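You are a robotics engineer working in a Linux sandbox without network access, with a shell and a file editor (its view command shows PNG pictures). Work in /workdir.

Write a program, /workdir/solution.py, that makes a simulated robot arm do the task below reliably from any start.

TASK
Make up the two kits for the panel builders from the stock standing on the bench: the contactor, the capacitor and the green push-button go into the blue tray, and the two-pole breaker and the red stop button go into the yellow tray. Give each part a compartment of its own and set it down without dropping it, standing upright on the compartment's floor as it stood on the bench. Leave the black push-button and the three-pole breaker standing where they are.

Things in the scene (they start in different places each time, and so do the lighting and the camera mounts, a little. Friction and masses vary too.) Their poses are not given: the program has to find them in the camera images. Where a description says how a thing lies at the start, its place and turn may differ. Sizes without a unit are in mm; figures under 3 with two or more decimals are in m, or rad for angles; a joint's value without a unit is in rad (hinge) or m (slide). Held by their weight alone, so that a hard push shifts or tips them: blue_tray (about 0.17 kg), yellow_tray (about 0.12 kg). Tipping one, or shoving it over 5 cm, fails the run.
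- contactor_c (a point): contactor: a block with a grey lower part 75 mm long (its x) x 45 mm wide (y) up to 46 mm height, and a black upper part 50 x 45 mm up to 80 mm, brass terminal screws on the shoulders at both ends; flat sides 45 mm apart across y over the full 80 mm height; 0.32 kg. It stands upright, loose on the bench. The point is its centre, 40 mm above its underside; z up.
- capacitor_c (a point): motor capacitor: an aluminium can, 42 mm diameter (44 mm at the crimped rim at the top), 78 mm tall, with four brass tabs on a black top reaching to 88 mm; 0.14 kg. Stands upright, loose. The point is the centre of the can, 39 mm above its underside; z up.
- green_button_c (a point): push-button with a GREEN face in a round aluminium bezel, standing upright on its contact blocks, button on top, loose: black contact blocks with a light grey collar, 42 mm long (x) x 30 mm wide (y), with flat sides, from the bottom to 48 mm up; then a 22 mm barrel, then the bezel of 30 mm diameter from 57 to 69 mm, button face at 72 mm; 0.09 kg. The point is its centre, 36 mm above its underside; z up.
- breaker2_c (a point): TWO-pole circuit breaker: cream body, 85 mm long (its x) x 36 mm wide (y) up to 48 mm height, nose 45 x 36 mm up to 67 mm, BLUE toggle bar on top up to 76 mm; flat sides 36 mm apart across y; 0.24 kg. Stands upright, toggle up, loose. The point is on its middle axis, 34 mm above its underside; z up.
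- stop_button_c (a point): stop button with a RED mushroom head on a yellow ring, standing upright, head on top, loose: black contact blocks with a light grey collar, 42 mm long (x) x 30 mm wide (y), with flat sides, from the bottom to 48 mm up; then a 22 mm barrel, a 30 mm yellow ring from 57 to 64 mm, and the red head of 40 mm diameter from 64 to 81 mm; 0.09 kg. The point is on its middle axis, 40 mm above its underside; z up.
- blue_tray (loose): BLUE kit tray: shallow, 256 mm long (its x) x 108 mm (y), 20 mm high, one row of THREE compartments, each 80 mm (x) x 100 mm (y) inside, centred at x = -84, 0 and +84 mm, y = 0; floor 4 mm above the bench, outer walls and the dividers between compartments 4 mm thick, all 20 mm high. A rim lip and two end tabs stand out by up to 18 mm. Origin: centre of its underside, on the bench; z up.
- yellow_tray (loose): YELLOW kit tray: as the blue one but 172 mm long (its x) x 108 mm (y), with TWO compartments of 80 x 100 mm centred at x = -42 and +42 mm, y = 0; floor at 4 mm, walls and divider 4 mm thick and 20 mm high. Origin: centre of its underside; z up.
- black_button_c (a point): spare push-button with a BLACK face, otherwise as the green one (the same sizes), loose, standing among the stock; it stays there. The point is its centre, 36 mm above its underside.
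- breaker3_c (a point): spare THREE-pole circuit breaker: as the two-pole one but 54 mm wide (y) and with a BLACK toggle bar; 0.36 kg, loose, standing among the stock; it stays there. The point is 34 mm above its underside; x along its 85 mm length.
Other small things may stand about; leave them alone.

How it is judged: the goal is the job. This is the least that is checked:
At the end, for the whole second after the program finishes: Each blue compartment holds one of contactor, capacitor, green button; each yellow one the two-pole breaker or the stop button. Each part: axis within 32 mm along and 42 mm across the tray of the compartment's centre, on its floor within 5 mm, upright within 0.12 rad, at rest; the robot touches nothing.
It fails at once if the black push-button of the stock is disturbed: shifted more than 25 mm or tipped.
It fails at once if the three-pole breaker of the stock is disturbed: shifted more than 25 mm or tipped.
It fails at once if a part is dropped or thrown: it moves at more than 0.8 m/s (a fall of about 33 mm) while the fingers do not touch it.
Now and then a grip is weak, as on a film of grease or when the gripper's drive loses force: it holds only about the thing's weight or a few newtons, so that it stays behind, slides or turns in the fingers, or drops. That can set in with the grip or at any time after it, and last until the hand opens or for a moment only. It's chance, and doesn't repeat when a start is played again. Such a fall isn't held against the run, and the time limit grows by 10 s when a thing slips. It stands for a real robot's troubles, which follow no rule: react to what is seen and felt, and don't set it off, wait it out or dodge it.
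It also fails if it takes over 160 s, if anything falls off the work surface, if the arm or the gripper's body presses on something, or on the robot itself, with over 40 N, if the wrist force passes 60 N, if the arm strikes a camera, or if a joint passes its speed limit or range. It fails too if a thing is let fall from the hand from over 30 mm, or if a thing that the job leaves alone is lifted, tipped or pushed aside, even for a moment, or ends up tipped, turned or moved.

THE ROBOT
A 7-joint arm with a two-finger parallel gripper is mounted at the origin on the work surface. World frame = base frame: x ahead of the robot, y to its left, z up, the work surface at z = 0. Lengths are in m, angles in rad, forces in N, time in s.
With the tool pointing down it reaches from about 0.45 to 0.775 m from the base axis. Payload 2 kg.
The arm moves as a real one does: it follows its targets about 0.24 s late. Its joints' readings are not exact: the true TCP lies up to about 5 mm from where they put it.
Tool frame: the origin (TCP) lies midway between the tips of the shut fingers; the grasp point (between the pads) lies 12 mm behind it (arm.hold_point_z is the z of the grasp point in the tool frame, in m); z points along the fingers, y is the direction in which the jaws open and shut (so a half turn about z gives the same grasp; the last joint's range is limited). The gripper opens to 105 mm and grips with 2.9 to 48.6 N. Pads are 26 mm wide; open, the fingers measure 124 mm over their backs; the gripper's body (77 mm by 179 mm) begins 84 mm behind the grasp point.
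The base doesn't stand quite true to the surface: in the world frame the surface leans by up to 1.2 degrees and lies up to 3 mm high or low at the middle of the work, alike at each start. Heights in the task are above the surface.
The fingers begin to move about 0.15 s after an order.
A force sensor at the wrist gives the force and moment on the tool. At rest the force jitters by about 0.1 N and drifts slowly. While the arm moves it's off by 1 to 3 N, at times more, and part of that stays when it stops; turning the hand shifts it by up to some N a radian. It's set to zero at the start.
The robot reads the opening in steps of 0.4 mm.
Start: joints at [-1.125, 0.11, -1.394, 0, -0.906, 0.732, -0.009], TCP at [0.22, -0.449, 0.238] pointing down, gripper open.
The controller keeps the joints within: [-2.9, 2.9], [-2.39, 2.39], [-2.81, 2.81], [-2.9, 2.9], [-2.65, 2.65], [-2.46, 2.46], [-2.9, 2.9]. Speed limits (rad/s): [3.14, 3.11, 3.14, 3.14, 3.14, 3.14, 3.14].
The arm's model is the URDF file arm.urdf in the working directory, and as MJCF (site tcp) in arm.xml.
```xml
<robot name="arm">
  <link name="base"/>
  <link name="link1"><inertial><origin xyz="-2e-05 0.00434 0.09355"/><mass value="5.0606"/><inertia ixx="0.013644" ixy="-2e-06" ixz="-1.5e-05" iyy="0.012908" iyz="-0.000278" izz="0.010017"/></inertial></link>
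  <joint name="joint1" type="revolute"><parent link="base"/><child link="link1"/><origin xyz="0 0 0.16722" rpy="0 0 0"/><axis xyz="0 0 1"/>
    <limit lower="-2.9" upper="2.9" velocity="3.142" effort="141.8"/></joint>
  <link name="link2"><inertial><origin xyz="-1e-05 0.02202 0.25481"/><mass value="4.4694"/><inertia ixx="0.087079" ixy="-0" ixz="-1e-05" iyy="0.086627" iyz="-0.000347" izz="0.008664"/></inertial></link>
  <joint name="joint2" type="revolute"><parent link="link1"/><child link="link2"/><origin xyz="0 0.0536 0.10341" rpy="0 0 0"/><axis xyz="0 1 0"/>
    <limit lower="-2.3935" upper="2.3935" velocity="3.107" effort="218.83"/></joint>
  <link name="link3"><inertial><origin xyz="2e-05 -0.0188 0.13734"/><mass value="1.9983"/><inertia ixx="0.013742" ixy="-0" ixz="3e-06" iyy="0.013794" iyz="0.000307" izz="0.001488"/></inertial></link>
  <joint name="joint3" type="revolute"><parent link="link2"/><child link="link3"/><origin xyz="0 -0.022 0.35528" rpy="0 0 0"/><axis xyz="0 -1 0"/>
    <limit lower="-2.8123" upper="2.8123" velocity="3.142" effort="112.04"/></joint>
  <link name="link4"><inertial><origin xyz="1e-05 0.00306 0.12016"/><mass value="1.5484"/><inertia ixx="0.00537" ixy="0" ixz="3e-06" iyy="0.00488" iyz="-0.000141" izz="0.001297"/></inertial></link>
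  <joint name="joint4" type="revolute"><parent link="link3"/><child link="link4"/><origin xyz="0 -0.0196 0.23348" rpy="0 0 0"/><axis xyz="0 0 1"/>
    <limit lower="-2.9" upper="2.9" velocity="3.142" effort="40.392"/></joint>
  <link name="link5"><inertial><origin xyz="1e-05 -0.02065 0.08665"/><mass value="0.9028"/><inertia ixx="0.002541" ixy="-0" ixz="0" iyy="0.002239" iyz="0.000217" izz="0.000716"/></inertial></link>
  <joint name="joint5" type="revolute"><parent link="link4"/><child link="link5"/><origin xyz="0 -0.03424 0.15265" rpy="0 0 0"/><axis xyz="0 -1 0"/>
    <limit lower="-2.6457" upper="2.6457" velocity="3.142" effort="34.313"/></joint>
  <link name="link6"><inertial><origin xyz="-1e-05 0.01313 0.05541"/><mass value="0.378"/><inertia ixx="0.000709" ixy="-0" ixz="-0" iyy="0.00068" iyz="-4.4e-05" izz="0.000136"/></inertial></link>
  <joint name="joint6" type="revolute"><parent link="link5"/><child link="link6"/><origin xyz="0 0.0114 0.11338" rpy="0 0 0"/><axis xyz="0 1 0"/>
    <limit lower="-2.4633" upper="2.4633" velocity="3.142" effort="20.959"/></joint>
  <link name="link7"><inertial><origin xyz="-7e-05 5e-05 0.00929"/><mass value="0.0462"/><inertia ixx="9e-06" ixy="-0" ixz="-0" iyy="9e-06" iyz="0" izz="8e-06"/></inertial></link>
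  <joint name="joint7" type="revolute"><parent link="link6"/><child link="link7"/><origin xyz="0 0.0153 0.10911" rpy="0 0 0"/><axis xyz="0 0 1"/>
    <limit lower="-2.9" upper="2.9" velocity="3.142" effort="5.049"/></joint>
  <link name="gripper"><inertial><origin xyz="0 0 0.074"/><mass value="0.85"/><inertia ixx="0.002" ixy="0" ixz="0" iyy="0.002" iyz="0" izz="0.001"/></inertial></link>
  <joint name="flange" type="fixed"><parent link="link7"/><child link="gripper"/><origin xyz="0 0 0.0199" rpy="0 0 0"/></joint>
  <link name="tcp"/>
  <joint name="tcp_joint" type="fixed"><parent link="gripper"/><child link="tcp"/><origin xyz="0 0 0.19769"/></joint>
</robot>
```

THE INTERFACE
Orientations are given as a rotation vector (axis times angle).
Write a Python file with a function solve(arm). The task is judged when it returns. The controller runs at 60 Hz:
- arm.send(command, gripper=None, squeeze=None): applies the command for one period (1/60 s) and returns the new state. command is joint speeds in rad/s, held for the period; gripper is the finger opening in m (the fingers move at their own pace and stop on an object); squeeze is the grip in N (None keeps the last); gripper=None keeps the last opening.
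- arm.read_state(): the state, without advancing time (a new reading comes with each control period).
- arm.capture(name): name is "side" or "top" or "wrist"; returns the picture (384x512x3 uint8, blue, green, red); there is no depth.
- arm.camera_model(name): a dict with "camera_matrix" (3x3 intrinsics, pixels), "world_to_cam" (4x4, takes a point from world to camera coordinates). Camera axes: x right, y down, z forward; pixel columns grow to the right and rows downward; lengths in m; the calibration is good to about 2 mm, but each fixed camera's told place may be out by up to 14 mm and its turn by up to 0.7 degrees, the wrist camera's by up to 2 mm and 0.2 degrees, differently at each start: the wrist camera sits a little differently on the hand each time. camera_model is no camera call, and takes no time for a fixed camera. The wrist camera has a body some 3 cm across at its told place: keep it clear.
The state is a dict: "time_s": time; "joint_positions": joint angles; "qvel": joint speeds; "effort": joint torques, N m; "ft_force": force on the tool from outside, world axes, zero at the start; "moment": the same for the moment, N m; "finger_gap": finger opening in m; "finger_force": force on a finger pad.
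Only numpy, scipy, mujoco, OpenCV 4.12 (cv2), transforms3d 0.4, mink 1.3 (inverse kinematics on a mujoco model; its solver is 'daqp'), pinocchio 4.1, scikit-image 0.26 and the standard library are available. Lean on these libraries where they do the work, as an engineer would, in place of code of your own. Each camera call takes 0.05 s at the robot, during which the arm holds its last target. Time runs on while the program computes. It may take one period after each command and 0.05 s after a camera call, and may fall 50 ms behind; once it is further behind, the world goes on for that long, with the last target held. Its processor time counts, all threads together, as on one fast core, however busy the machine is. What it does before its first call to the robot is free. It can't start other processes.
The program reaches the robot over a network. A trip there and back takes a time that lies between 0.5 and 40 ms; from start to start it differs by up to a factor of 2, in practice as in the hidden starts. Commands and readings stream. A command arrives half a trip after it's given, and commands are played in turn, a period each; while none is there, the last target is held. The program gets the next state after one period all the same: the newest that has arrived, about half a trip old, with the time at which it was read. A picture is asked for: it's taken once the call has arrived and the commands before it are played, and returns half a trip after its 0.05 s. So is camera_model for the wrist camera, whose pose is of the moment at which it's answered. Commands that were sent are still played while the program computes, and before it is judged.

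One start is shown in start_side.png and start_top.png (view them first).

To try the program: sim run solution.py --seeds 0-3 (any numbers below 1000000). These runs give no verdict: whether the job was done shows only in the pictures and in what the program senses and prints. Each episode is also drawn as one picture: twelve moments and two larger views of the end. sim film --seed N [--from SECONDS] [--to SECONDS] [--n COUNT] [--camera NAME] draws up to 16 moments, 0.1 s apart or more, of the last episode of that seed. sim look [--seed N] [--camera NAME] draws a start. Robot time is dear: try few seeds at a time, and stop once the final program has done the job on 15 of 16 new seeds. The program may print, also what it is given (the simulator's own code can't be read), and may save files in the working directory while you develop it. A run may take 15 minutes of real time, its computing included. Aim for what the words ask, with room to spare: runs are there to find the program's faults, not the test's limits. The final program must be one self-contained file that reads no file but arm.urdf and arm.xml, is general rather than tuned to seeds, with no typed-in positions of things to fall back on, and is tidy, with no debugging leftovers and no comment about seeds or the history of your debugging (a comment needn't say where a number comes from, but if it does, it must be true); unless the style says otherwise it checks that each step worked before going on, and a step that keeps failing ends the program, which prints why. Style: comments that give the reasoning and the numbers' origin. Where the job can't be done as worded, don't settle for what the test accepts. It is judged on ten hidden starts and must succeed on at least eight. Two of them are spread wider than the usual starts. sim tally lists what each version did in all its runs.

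View /workdir/start_side.png

View /workdir/start_top.png

```bash
cd /workdir; ls -la; cat arm.xml; sim --help; nproc; python -V
```

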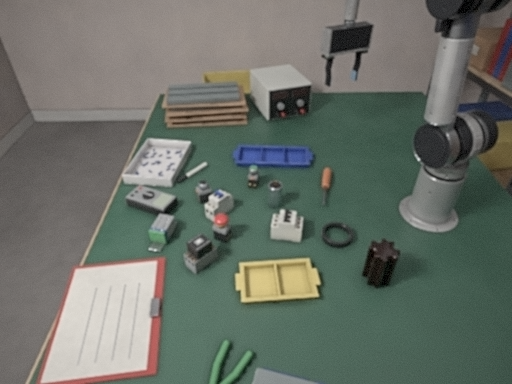

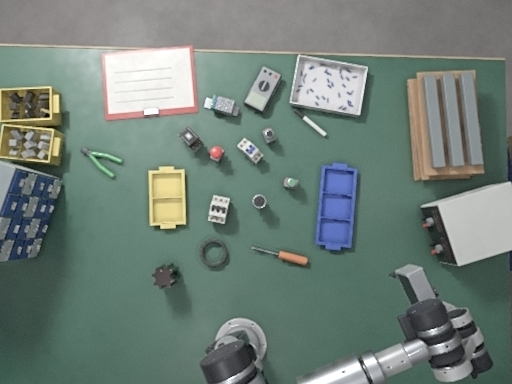

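```text
total 548
drwxr-xr-x  3 agent agent   4096 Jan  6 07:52 .
drwxr-xr-x 23 root  root    4096 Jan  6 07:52 ..
-rw-r--r--  1 agent agent   3462 Jan  1  1970 arm.urdf
-rw-r--r--  1 agent agent   2399 Jan  1  1970 arm.xml
drwxr-xr-x  2 agent agent   4096 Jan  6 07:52 pics
-rw-r--r--  1 agent agent 272982 Jan  1  1970 start_side.png
-rw-r--r--  1 agent agent 263532 Jan  1  1970 start_top.png
<mujoco model="arm">
  <compiler angle="radian" eulerseq="XYZ"/>
  <worldbody>
    <body name="link1" pos="0 0 0.16722" euler="0 0 0">
      <joint name="joint1" axis="0 0 1" range="-2.9 2.9" armature="4.06"/>
      <inertial pos="-2e-05 0.00434 0.09355" mass="5.0606" fullinertia="0.013644 0.012908 0.010017 -2e-06 -1.5e-05 -0.000278"/>
      <body name="link2" pos="0 0.0536 0.10341" euler="0 0 0">
        <joint name="joint2" axis="0 1 0" range="-2.3935 2.3935" armature="6.89"/>
        <inertial pos="-1e-05 0.02202 0.25481" mass="4.4694" fullinertia="0.087079 0.086627 0.008664 -0 -1e-05 -0.000347"/>
        <body name="link3" pos="0 -0.022 0.35528" euler="0 0 0">
          <joint name="joint3" axis="0 -1 0" range="-2.8123 2.8123" armature="2.38"/>
          <inertial pos="2e-05 -0.0188 0.13734" mass="1.9983" fullinertia="0.013742 0.013794 0.001488 -0 3e-06 0.000307"/>
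          <body name="link4" pos="0 -0.0196 0.23348" euler="0 0 0">
            <joint name="joint4" axis="0 0 1" range="-2.9 2.9" armature="0.351"/>
            <inertial pos="1e-05 0.00306 0.12016" mass="1.5484" fullinertia="0.00537 0.00488 0.001297 0 3e-06 -0.000141"/>
            <body name="link5" pos="0 -0.03424 0.15265" euler="0 0 0">
              <joint name="joint5" axis="0 -1 0" range="-2.6457 2.6457" armature="0.252"/>
              <inertial pos="1e-05 -0.02065 0.08665" mass="0.9028" fullinertia="0.002541 0.002239 0.000716 -0 0 0.000217"/>
              <body name="link6" pos="0 0.0114 0.11338" euler="0 0 0">
                <joint name="joint6" axis="0 1 0" range="-2.4633 2.4633" armature="0.122"/>
                <inertial pos="-1e-05 0.01313 0.05541" mass="0.378" fullinertia="0.000709 0.00068 0.000136 -0 -0 -4.4e-05"/>
                <body name="link7" pos="0 0.0153 0.10911" euler="0 0 0">
                  <joint name="joint7" axis="0 0 1" range="-2.9 2.9" armature="0.00959"/>
                  <inertial pos="-7e-05 5e-05 0.00929" mass="0.0462" fullinertia="9e-06 9e-06 8e-06 -0 -0 0"/>
                  <body name="gripper" pos="0 0 0.0199" euler="0 0 0">
                    <inertial pos="0 0 0.074" mass="0.85" diaginertia="0.002 0.002 0.001"/>
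                    <site name="tcp" pos="0 0 0.19769"/>
                  </body>
                </body>
              </body>
            </body>
          </body>
        </body>
      </body>
    </body>
  </worldbody>
</mujoco>usage: sim [-h] {run,look,film,tally} ...

positional arguments:
  {run,look,film,tally}

options:
  -h, --help            show this help message and exit
4
Python 3.13.15
```

```bash
cd /workdir; for c in run look film tally; do sim $c --help; done; ls pics; for s in 0 1 2 3 4 5; do sim look --seed $s --camera top; done; sim look --seed 0 --camera wrist
```

```text
usage: sim run [-h] [--seeds SEEDS] [--film] program

positional arguments:
  program

options:
  -h, --help     show this help message and exit
  --seeds SEEDS
  --film
usage: sim look [-h] [--seed SEED] [--camera CAMERA]

options:
  -h, --help       show this help message and exit
  --seed SEED
  --camera CAMERA
usage: sim film [-h] [--seed SEED] [--from START] [--to STOP] [--n N]
                [--camera CAMERA]

options:
  -h, --help       show this help message and exit
  --seed SEED
  --from START
  --to STOP
  --n N
  --camera CAMERA
usage: sim tally [-h] [program]

positional arguments:
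  program

options:
  -h, --help  show this help message and exit
picture: /workdir/pics/look_1.png
picture: /workdir/pics/look_2.png
picture: /workdir/pics/look_3.png
picture: /workdir/pics/look_4.png
picture: /workdir/pics/look_5.png
picture: /workdir/pics/look_6.png
picture: /workdir/pics/look_7.png
```

```bash
cd /workdir; python -c "
import cv2,numpy as np
im=[cv2.imread(f'pics/look_{i}.png') for i in range(1,8)]
print([i.shape for i in im])
cv2.imwrite('m.png',np.vstack([np.hstack(im[0:3]),np.hstack(im[3:6])]))
"
```

View /workdir/m.png

View /workdir/pics/look_7.png

```text
[(384, 512, 3), (384, 512, 3), (384, 512, 3), (384, 512, 3), (384, 512, 3), (384, 512, 3), (384, 512, 3)]
```

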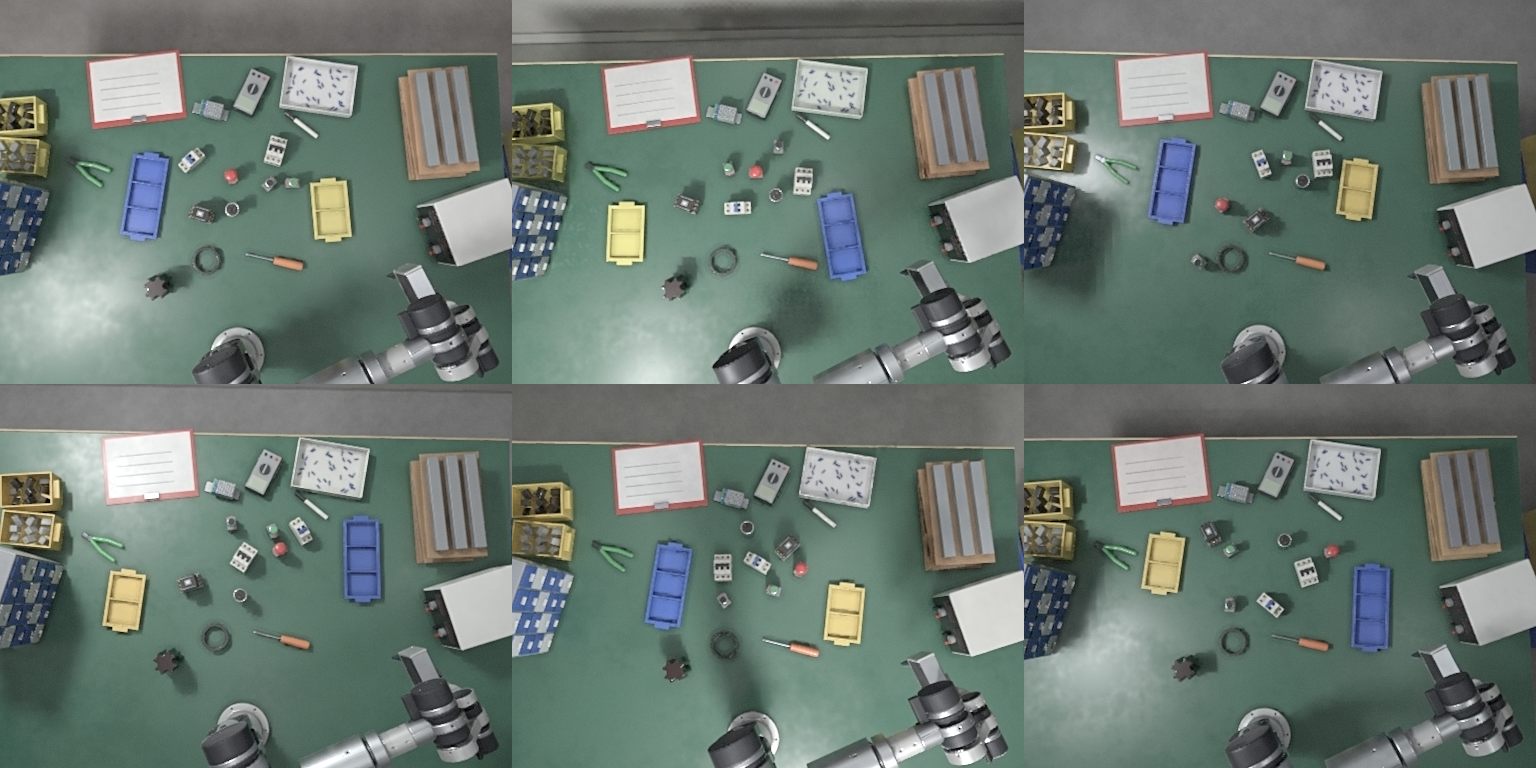

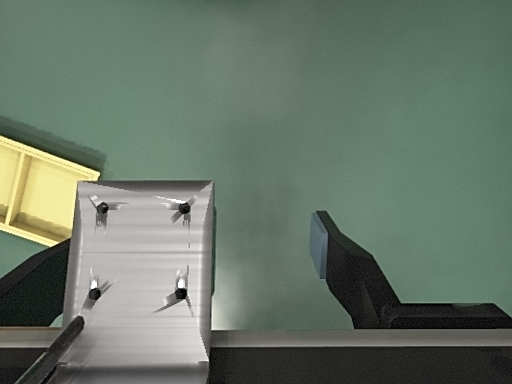

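```bash
cd /workdir; cat > p0.py <<'E'
import numpy as np, mujoco, cv2
np.set_printoptions(precision=4,suppress=True)
def solve(arm):
    m=mujoco.MjModel.from_xml_path('arm.xml'); d=mujoco.MjData(m)
    s=arm.read_state(); print(s, arm.hold_point_z, [a for a in dir(arm) if a[0]!='_'])
    d.qpos[:]=s['joint_positions']; mujoco.mj_kinematics(m,d)
    T=np.eye(4);T[:3,:3]=d.site_xmat[0].reshape(3,3);T[:3,3]=d.site_xpos[0]
    print(T)
    for c in ['top','side','wrist']:
        cm=arm.camera_model(c); print(c,cm); print(np.linalg.inv(cm['world_to_cam']))
    print(np.linalg.inv(T)@np.linalg.inv(cm['world_to_cam']))
    for g in (0.105,0.06,0.0):
        for i in range(70):
            s=arm.send(np.zeros(7),gripper=g)
            if i%6==0: print(round(s['time_s'],3),s['finger_gap'],s['finger_force'])
        cv2.imwrite(f'w_{g}.png',arm.capture('wrist'))
E
sim run p0.py --seeds 0; ls
```

```text
seed 0: ran (4.95 s)
  peaks (forces smoothed over 0.04 s; joint_speed as a share of its limit): {'wrist_N': 0.02, 'joint_speed': 0.0}
  printed:
    {'time_s': 0.0, 'joint_positions': array([-1.1249,  0.1107, -1.3945,  0.0001, -0.9061,  0.7317, -0.0089]), 'qvel': array([-0.0017, -0.0007, -0.0014, -0.    ,  0.0008,  0.0026,  0.0003]), 'effort': array([ -0.1406, -21.5625,  20.5148,  -0.5853,   1.4433,   0.0043,
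             0.0043]), 'ft_force': array([0., 0., 0.]), 'moment': array([-0.0032, -0.0021, -0.0048]), 'finger_force': 0.0, 'finger_gap': 0.105248} -0.0115 ['IKError', 'camera_model', 'capture', 'hold_point_z', 'read_state', 'send']
    [[-0.4393  0.8984 -0.0005  0.2196]
     [ 0.8984  0.4393  0.0013 -0.4489]
     [ 0.0014  0.0001 -1.      0.2379]
     [ 0.      0.      0.      1.    ]]
    top {'camera_matrix': array([[433.0625,   0.    , 250.0233],
           [  0.    , 433.0625, 190.1538],
           [  0.    ,   0.    ,   1.    ]]), 'world_to_cam': array([[-0.0131, -0.9999,  0.0101, -0.0351],
           [-0.9944,  0.012 , -0.1047,  0.5361],
           [ 0.1046, -0.0114, -0.9945,  1.401 ],
           [ 0.    ,  0.    ,  0.    ,  1.    ]])}
    [[-0.0131 -0.9944  0.1046  0.3862]
     [-0.9999  0.012  -0.0114 -0.0255]
     [ 0.0101 -0.1047 -0.9945  1.4497]
     [ 0.      0.      0.      1.    ]]
    side {'camera_matrix': array([[378.8254,   0.    , 256.8064],
           [  0.    , 378.8254, 190.1749],
           [  0.    ,   0.    ,   1.    ]]), 'world_to_cam': array([[-1.    , -0.0014,  0.0078,  0.529 ],
           [-0.007 ,  0.6058, -0.7956,  0.0672],
           [-0.0036, -0.7956, -0.6058,  1.1437],
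           [ 0.    ,  0.    ,  0.    ,  1.    ]])}
    [[-1.     -0.007  -0.0036  0.5336]
     [-0.0014  0.6058 -0.7956  0.87  ]
     [ 0.0078 -0.7956 -0.6058  0.7422]
     [ 0.      0.      0.      1.    ]]
    wrist {'camera_matrix': array([[320.0984,   0.    , 259.1631],
           [  0.    , 320.0984, 186.6664],
           [  0.    ,   0.    ,   1.    ]]), 'world_to_cam': array([[-0.898 , -0.4399,  0.0009, -0.0249],
           [-0.4278,  0.8739,  0.231 ,  0.4549],
           [-0.1024,  0.2071, -0.973 ,  0.5336],
           [ 0.    ,  0.    ,  0.    ,  1.    ]])}
    [[-0.898  -0.4278 -0.1024  0.2268]
     [-0.4399  0.8739  0.2071 -0.5189]
     [ 0.0009  0.231  -0.973   0.4142]
     [ 0.      0.      0.      1.    ]]
    [[-0.0007  0.9733  0.2296 -0.0659]
     [-1.     -0.0004 -0.0011 -0.0242]
     [-0.001  -0.2296  0.9733 -0.1764]
     [ 0.      0.      0.      1.    ]]
    0.017 0.105248 0.0
    0.117 0.105248 0.0
    0.217 0.10488 0.0
    0.317 0.10488 0.0
    0.417 0.10488 0.0
    0.517 0.10488 0.0
    0.617 0.10488 0.0
    0.717 0.10488 0.0
    0.817 0.10488 0.0
    0.917 0.10488 0.0
    1.017 0.10488 0.0
    1.117 0.10488 0.0
    1.233 0.10488 0.0
    1.333 0.10488 0.0
    1.433 0.098992 0.0
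    1.533 0.083168 0.0
    1.633 0.06624 0.0
    1.733 0.06072 0.0
    1.833 0.059984 0.0
    1.933 0.059984 0.0
    2.033 0.059984 0.0
    2.133 0.059984 0.0
    2.233 0.059984 0.0
    2.333 0.059984 0.0
    2.45 0.059984 0.0
    2.55 0.059984 0.0
    2.65 0.054096 0.0
    2.75 0.038272 0.0
    2.85 0.020976 0.0
    2.95 0.004784 0.0
    3.05 0.000736 0.0
    3.15 0.000368 0.0
    3.25 0.000368 0.0
    3.35 0.000368 0.0
    3.45 0.000368 0.0
    3.55 0.000368 0.0
seed 0 drawn, picture: /workdir/pics/film_1_0.png
1 run
arm.urdf
arm.xml
m.png
p0.py
pics
start_side.png
start_top.png
w_0.0.png
w_0.06.png
w_0.105.png
```

```bash
cd /workdir; mkdir -p data; cat > p1.py <<'E'
import numpy as np, mujoco, cv2, pickle, glob, hashlib
from scipy.spatial.transform import Rotation as Rot
np.set_printoptions(precision=4,suppress=True)
m=mujoco.MjModel.from_xml_path('arm.xml'); d=mujoco.MjData(m)
def fk(q):
    d.qpos[:]=q; mujoco.mj_kinematics(m,d); mujoco.mj_comPos(m,d)
    T=np.eye(4);T[:3,:3]=d.site_xmat[0].reshape(3,3);T[:3,3]=d.site_xpos[0]; return T
def down(yaw): return Rot.from_euler('z',yaw).as_matrix()@np.diag([1,-1,-1.])
def ik(p,R,q):
    q=q.copy(); J=np.zeros((6,7))
    for i in range(100):
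        T=fk(q); e=np.r_[p-T[:3,3],Rot.from_matrix(R@T[:3,:3].T).as_rotvec()]
        mujoco.mj_jacSite(m,d,J[:3],J[3:],0)
        J[:,3]=0
        dq=J.T@np.linalg.solve(J@J.T+1e-4*np.eye(6),e); q+=dq*min(1,.2/(abs(dq).max()+1e-9))
        if abs(e).max()<1e-6: break
    return q
def solve(arm):
    s=arm.read_state(); q=s['joint_positions'].copy(); out=[]
    for c in ('top','side'): out.append(dict(name=c,im=arm.capture(c),**arm.camera_model(c)))
    for p,yaw in [((.45,-.3,.26),np.pi),((.52,-.12,.26),np.pi),((.42,0,.26),np.pi),((.52,.12,.26),np.pi),((.5,.3,.26),np.pi),((.62,0.05,.26),np.pi),((.55,0.1,.17),np.pi),((.55,-0.05,.17),np.pi),((.55,-0.05,.17),np.pi/2),((.55,0.1,.17),np.pi/2)]:
        q1=ik(np.array(p),down(yaw),q); n=int(60*max(1.,abs(q1-q).max()/0.7))
        t=np.linspace(0,1,n+1); u=10*t**3-15*t**4+6*t**5
        for du in np.diff(u): s=arm.send((q1-q)*du*60)
        q=q1; log=[]
        for i in range(48):
            s=arm.send(np.zeros(7))
            if i%8==0: log.append(np.linalg.norm(fk(s['joint_positions'])[:3,3]-p)*1e3)
        im=arm.capture('wrist'); cm=arm.camera_model('wrist'); T=fk(s['joint_positions'])
        print(q,np.array(log),s['ft_force'],(np.linalg.inv(T)@np.linalg.inv(cm['world_to_cam']))[:3,3])
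        out.append(dict(name='wrist',im=im,tcp=T,**cm))
    pickle.dump(out,open('data/a_%s.pkl'%hashlib.md5(out[0]['camera_matrix'].tobytes()+out[0]['world_to_cam'].tobytes()).hexdigest()[:5],'wb'))
E
sim run p1.py --seeds 0; ls data; python -c "
import cv2,numpy as np,pickle,glob
o=pickle.load(open(glob.glob('data/a_*')[0],'rb'))
im=[v['im'] for v in o]
cv2.imwrite('m.png',np.vstack([np.hstack(im[i:i+3]) for i in (0,3,6,9)]))
"
```

View /workdir/m.png

```text
seed 0: ran (21.16 s)
  peaks (forces smoothed over 0.04 s; joint_speed as a share of its limit): {'wrist_N': 1.29, 'joint_speed': 0.41}
  printed:
    [-0.5963  0.2142 -1.2342  0.0001 -0.884   0.8092 -0.5963] [31.3251 10.3034  3.8746  2.0879  1.2908  0.8735] [-2.1056 -0.6541 -0.3186] [-0.0659 -0.0242 -0.1764]
    [-0.2352  0.1952 -1.2549  0.0001 -0.8906  0.8008 -0.2352] [20.1104  6.6415  2.7041  1.6599  1.1616  0.88  ] [-2.4812 -0.8316 -0.2871] [-0.0659 -0.0242 -0.1764]
    [-0.0107 -0.1027 -1.5461  0.0001 -0.9941  0.7042 -0.0107] [15.6588  5.3855  2.1088  1.0581  0.71    0.6101] [-2.3089 -0.9133  0.0386] [-0.0658 -0.0242 -0.1764]
    [ 0.2184  0.196  -1.2535  0.0001 -0.8942  0.798   0.2184] [17.6137  5.8464  2.2195  1.3656  1.0031  0.8033] [-2.4712 -0.7487 -0.1421] [-0.0659 -0.0242 -0.1764]
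    [ 0.5327  0.3292 -1.1016  0.0001 -0.8513  0.8595  0.5327] [18.8074  5.6972  2.242   1.4958  1.0999  0.8589] [-2.4148 -1.0979  0.0129] [-0.0658 -0.0242 -0.1764]
    [ 0.0732  0.4387 -0.9678  0.0001 -0.8156  0.9195  0.0733] [32.3551 11.2607  4.6054  2.5401  1.5346  1.0122] [-2.5837 -0.5651 -0.2039] [-0.0659 -0.0243 -0.1764]
    [ 0.1718  0.2936 -1.3434  0.0001 -0.8291  0.6755  0.1718] [17.0545  7.1508  3.4394  1.9269  1.2438  0.9647] [-1.8503 -0.8291 -0.0281] [-0.0658 -0.0242 -0.1764]
    [-0.0988  0.2762 -1.3638  0.0001 -0.8342  0.6674 -0.0988] [16.4097  5.5562  2.2726  1.3397  0.9539  0.7917] [-2.3997 -0.7792 -0.2884] [-0.0659 -0.0243 -0.1764]
    [-0.0988  0.2761 -1.3638  0.0001 -0.8342  0.6674  1.472 ] [0.7485 0.7459 0.744  0.7428 0.7448 0.7448] [ 0.6642 -0.4305 -0.3195] [-0.0659 -0.0242 -0.1764]
    [ 0.1718  0.2936 -1.3433  0.0001 -0.8293  0.6754  1.7426] [16.8001  5.8242  2.3276  1.2793  0.8768  0.7351] [ 0.8203 -0.0978 -0.0159] [-0.0658 -0.0242 -0.1764]
seed 0 drawn, picture: /workdir/pics/film_2_0.png
1 run
a_183b7.pkl
```

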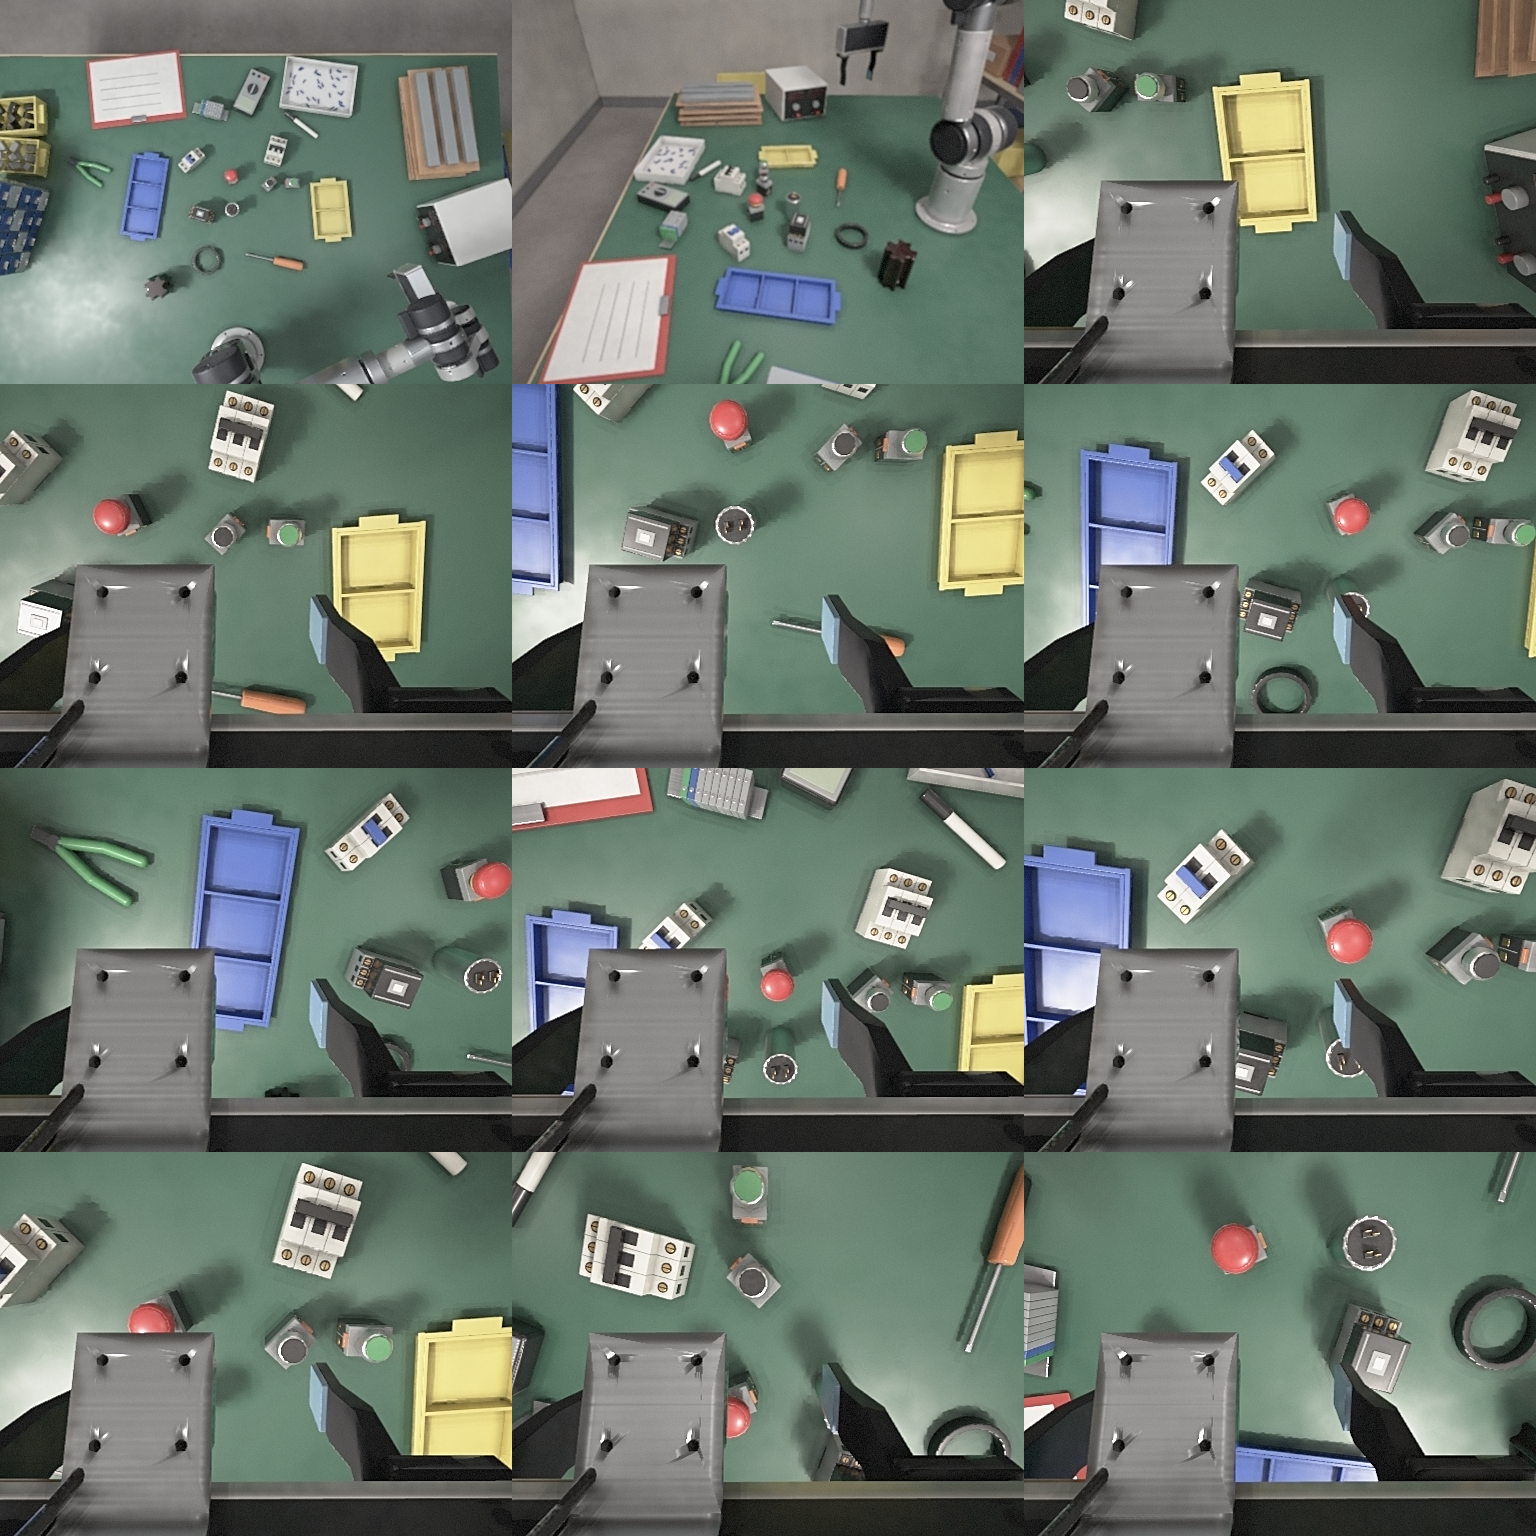

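```bash
cd /workdir; python -c "
import cv2,numpy as np,pickle,glob
o=pickle.load(open(glob.glob('data/a_*')[0],'rb'))
im=[v['im'] for v in o]
def c(i,x,y,r=64): return cv2.resize(cv2.getRectSubPix(im[i],(2*r,2*r),(x,y)),(384,384),interpolation=cv2.INTER_CUBIC)
L=[c(4,150,150),c(6,385,210),c(6,475,205),c(11,345,95),c(2,80,88),c(2,155,88),c(9,365,190),c(10,238,80),c(6,470,112),c(3,120,130),c(8,325,165),c(11,215,95),c(8,180,108),c(6,365,64),c(10,125,105),c(5,245,228)]
cv2.imwrite('m.png',np.vstack([np.hstack(L[i:i+4]) for i in (0,4,8,12)]))
cv2.imwrite('m2.png',np.vstack([np.hstack([cv2.imread('w_0.06.png'),cv2.imread('w_0.0.png')]),np.hstack([cv2.resize(im[1][0:96,290:418],(512,384),interpolation=cv2.INTER_CUBIC),cv2.resize(im[1][130:274,140:332],(512,384),interpolation=cv2.INTER_CUBIC)])]))
"
```

View /workdir/m.png

View /workdir/m2.png

View /workdir/pics/film_2_0.png

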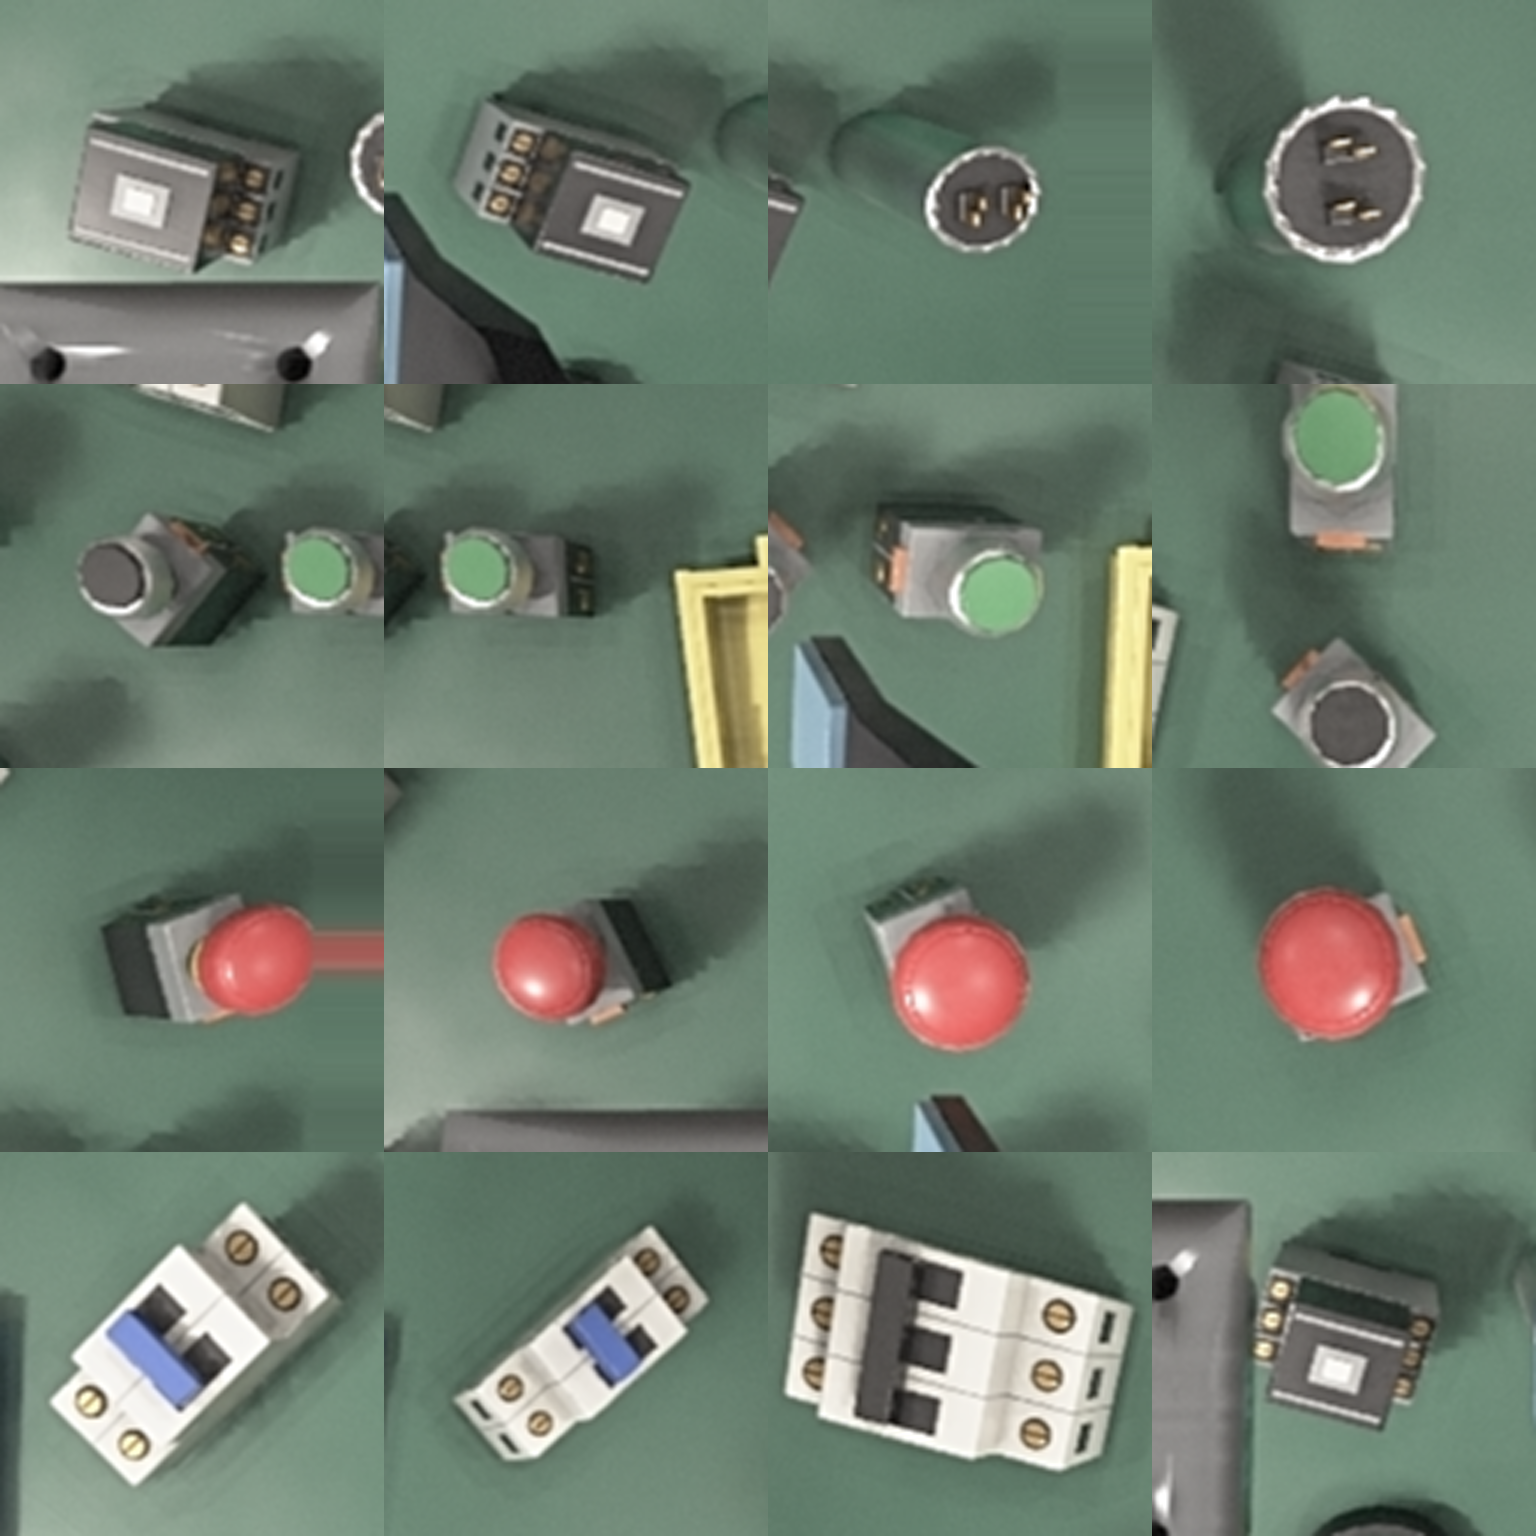

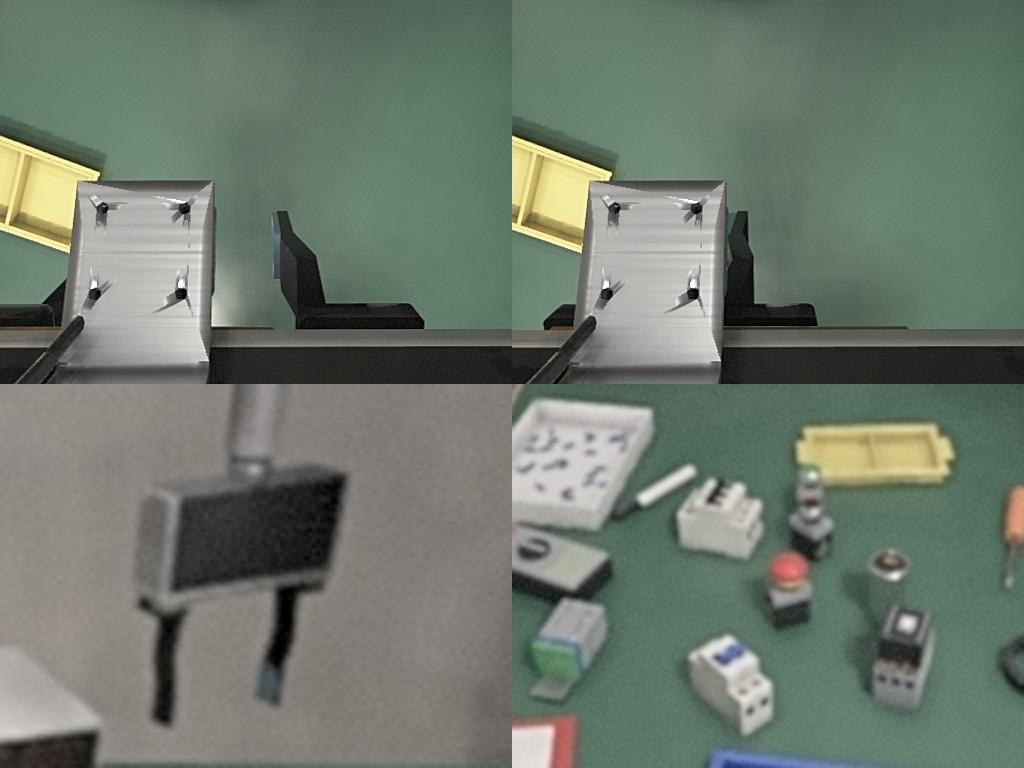

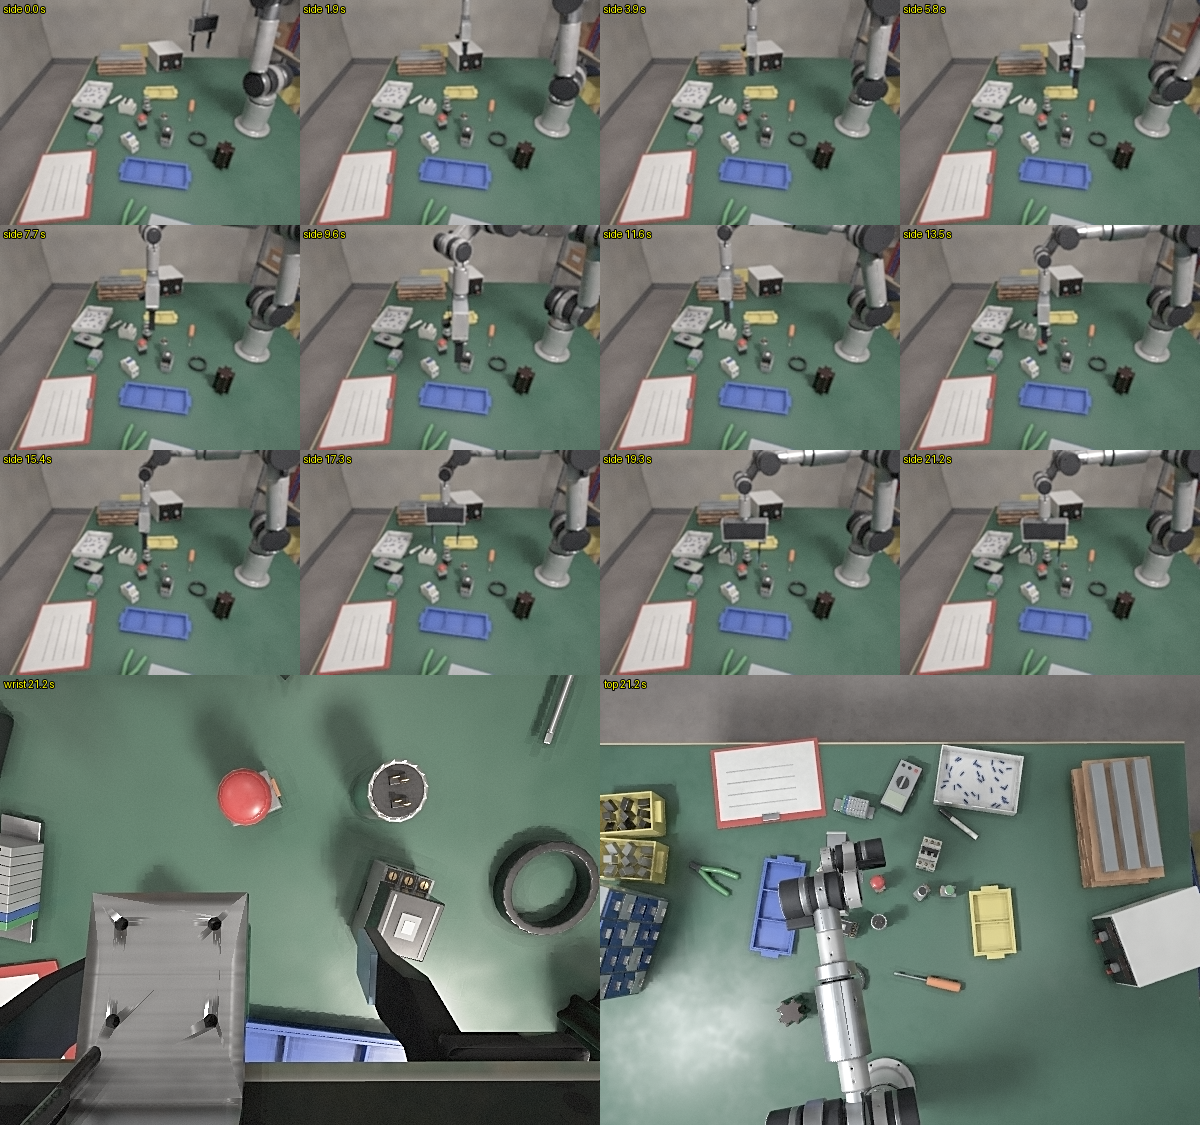

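```bash
cd /workdir; for s in $(seq 6 29); do sim look --seed $s --camera top; done >/dev/null; python -c "
import cv2,numpy as np
im=[cv2.imread(f'pics/look_{i}.png')[70:320,50:434] for i in range(8,32)]
for i,x in enumerate(im): cv2.putText(x,str(i+6),(5,240),0,.7,(0,255,255),2)
cv2.imwrite('m.png',np.vstack([np.hstack(im[i:i+4]) for i in range(0,24,4)]))
"
```

View /workdir/m.png

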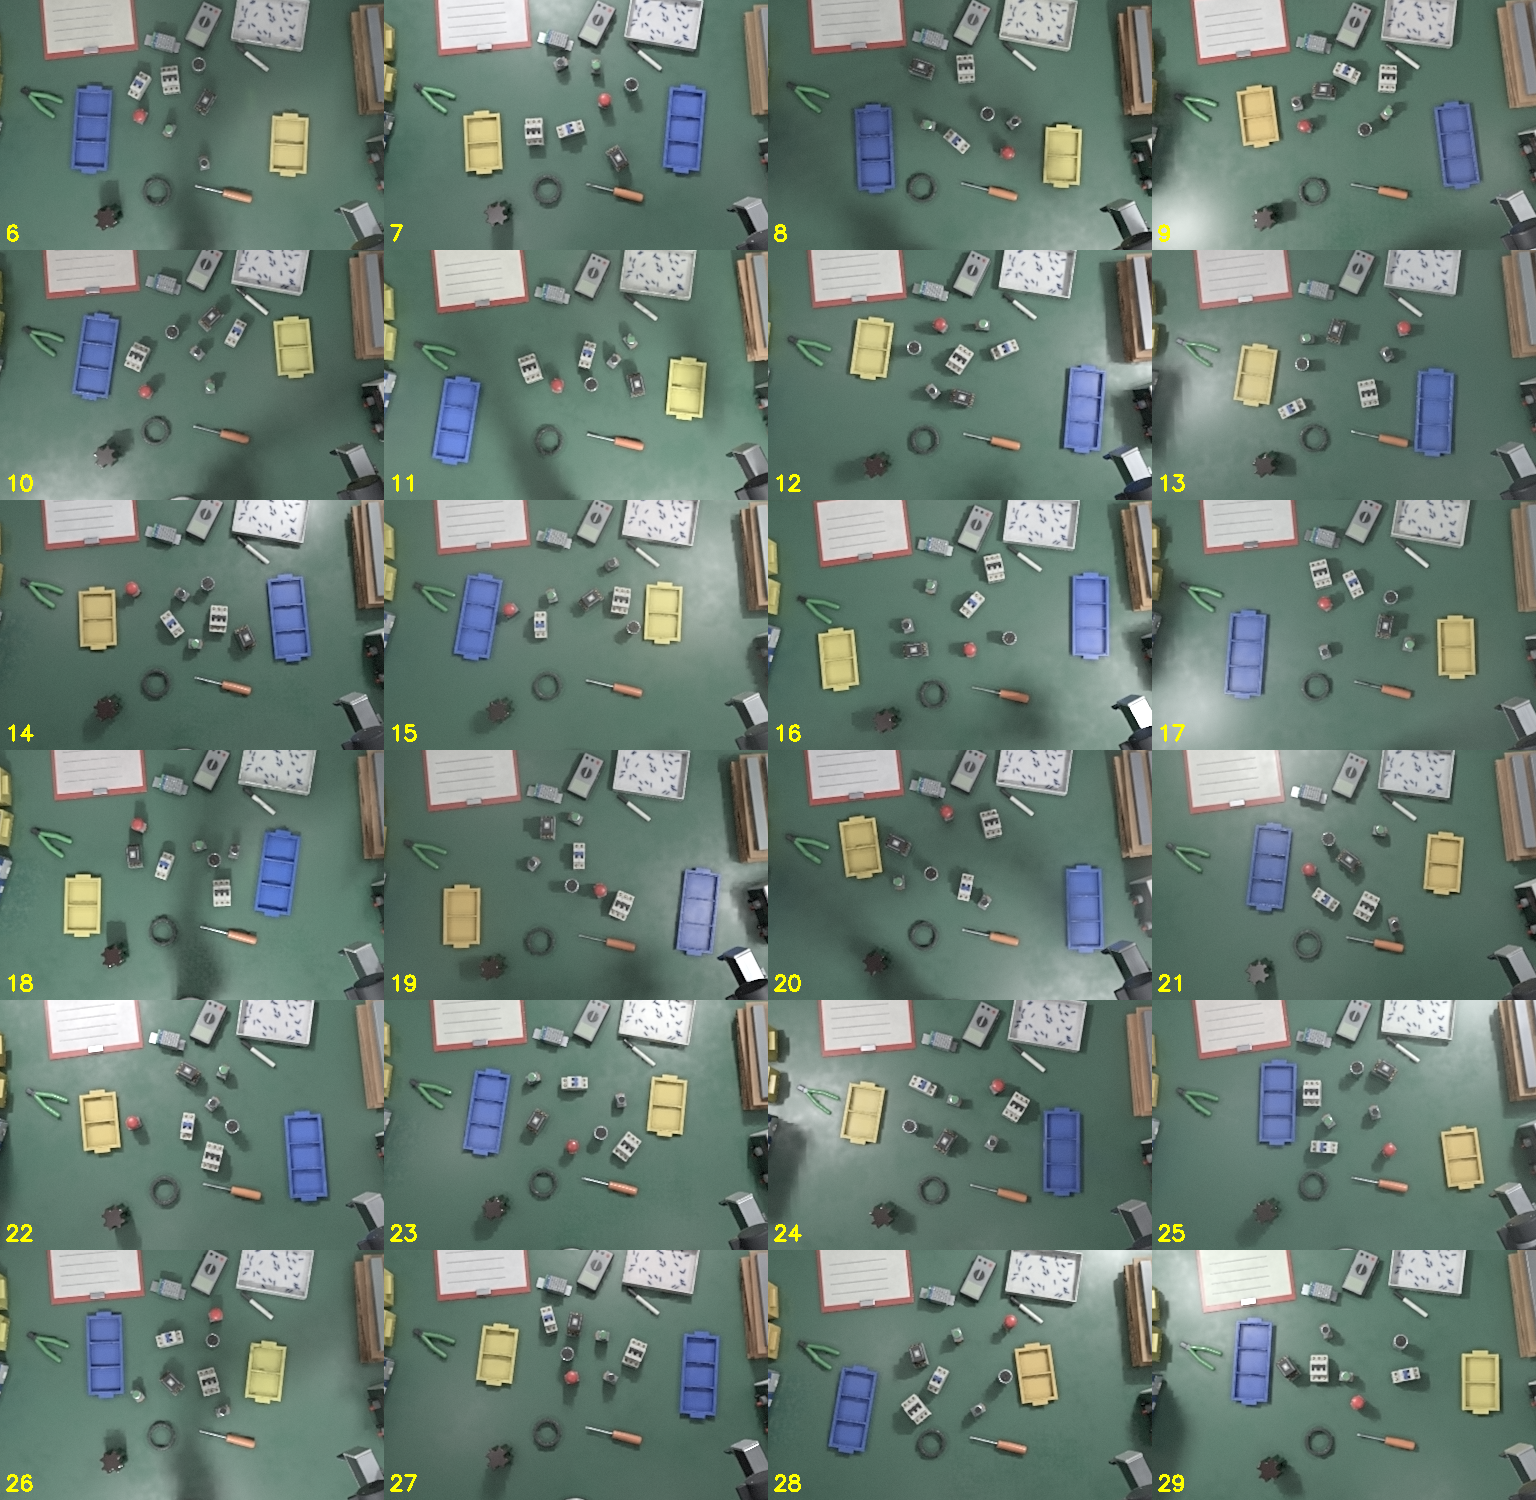

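```bash
cd /workdir; python - <<'E'
s=open('p1.py').read()
a=s.index('for p,yaw in'); b=s.index('\n',a)
s=s[:a]+"for p,yaw in [((x,y,.30),np.pi) for x,y in [(.40,-.24),(.58,-.24),(.60,-.08),(.49,-.08),(.38,-.08),(.38,.08),(.49,.08),(.60,.08),(.58,.24),(.40,.24)]]:"+s[b:]
s=s.replace("max(1.,abs(q1-q).max()/0.7)","max(.7,abs(q1-q).max()/0.9)").replace("range(48)","range(26)").replace("        print(q,","        if 0: print(q,").replace("data/a_","data/b_").replace("    pickle.dump","    print(hashlib.md5(out[0]['camera_matrix'].tobytes()+out[0]['world_to_cam'].tobytes()).hexdigest()[:5])\n    pickle.dump")
open('p2.py','w').write(s)
E
sim run p2.py --seeds 2,15,19,24,25,28; ls data
```

```text
seed 2: ran (13.27 s)
  peaks (forces smoothed over 0.04 s; joint_speed as a share of its limit): {'wrist_N': 2.18, 'joint_speed': 0.41}
  printed:
    20239
seed 15: ran (13.27 s)
  peaks (forces smoothed over 0.04 s; joint_speed as a share of its limit): {'wrist_N': 2.18, 'joint_speed': 0.41}
  printed:
    891da
seed 19: ran (13.27 s)
  peaks (forces smoothed over 0.04 s; joint_speed as a share of its limit): {'wrist_N': 2.18, 'joint_speed': 0.41}
  printed:
    2b499
seed 24: ran (13.26 s)
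  peaks (forces smoothed over 0.04 s; joint_speed as a share of its limit): {'wrist_N': 2.18, 'joint_speed': 0.41}
  printed:
    57942
seed 25: ran (13.27 s)
  peaks (forces smoothed over 0.04 s; joint_speed as a share of its limit): {'wrist_N': 2.18, 'joint_speed': 0.41}
  printed:
    21f0c
seed 28: ran (13.27 s)
  peaks (forces smoothed over 0.04 s; joint_speed as a share of its limit): {'wrist_N': 2.18, 'joint_speed': 0.41}
  printed:
    86617
seed 2 drawn, picture: /workdir/pics/film_8_2.png
seed 15 drawn, picture: /workdir/pics/film_8_15.png
seed 19 drawn, picture: /workdir/pics/film_8_19.png
seed 24 drawn, picture: /workdir/pics/film_8_24.png
seed 25 drawn, picture: /workdir/pics/film_8_25.png
seed 28 drawn, picture: /workdir/pics/film_8_28.png
6 run
a_183b7.pkl
b_20239.pkl
b_21f0c.pkl
b_2b499.pkl
b_57942.pkl
b_86617.pkl
b_891da.pkl
```

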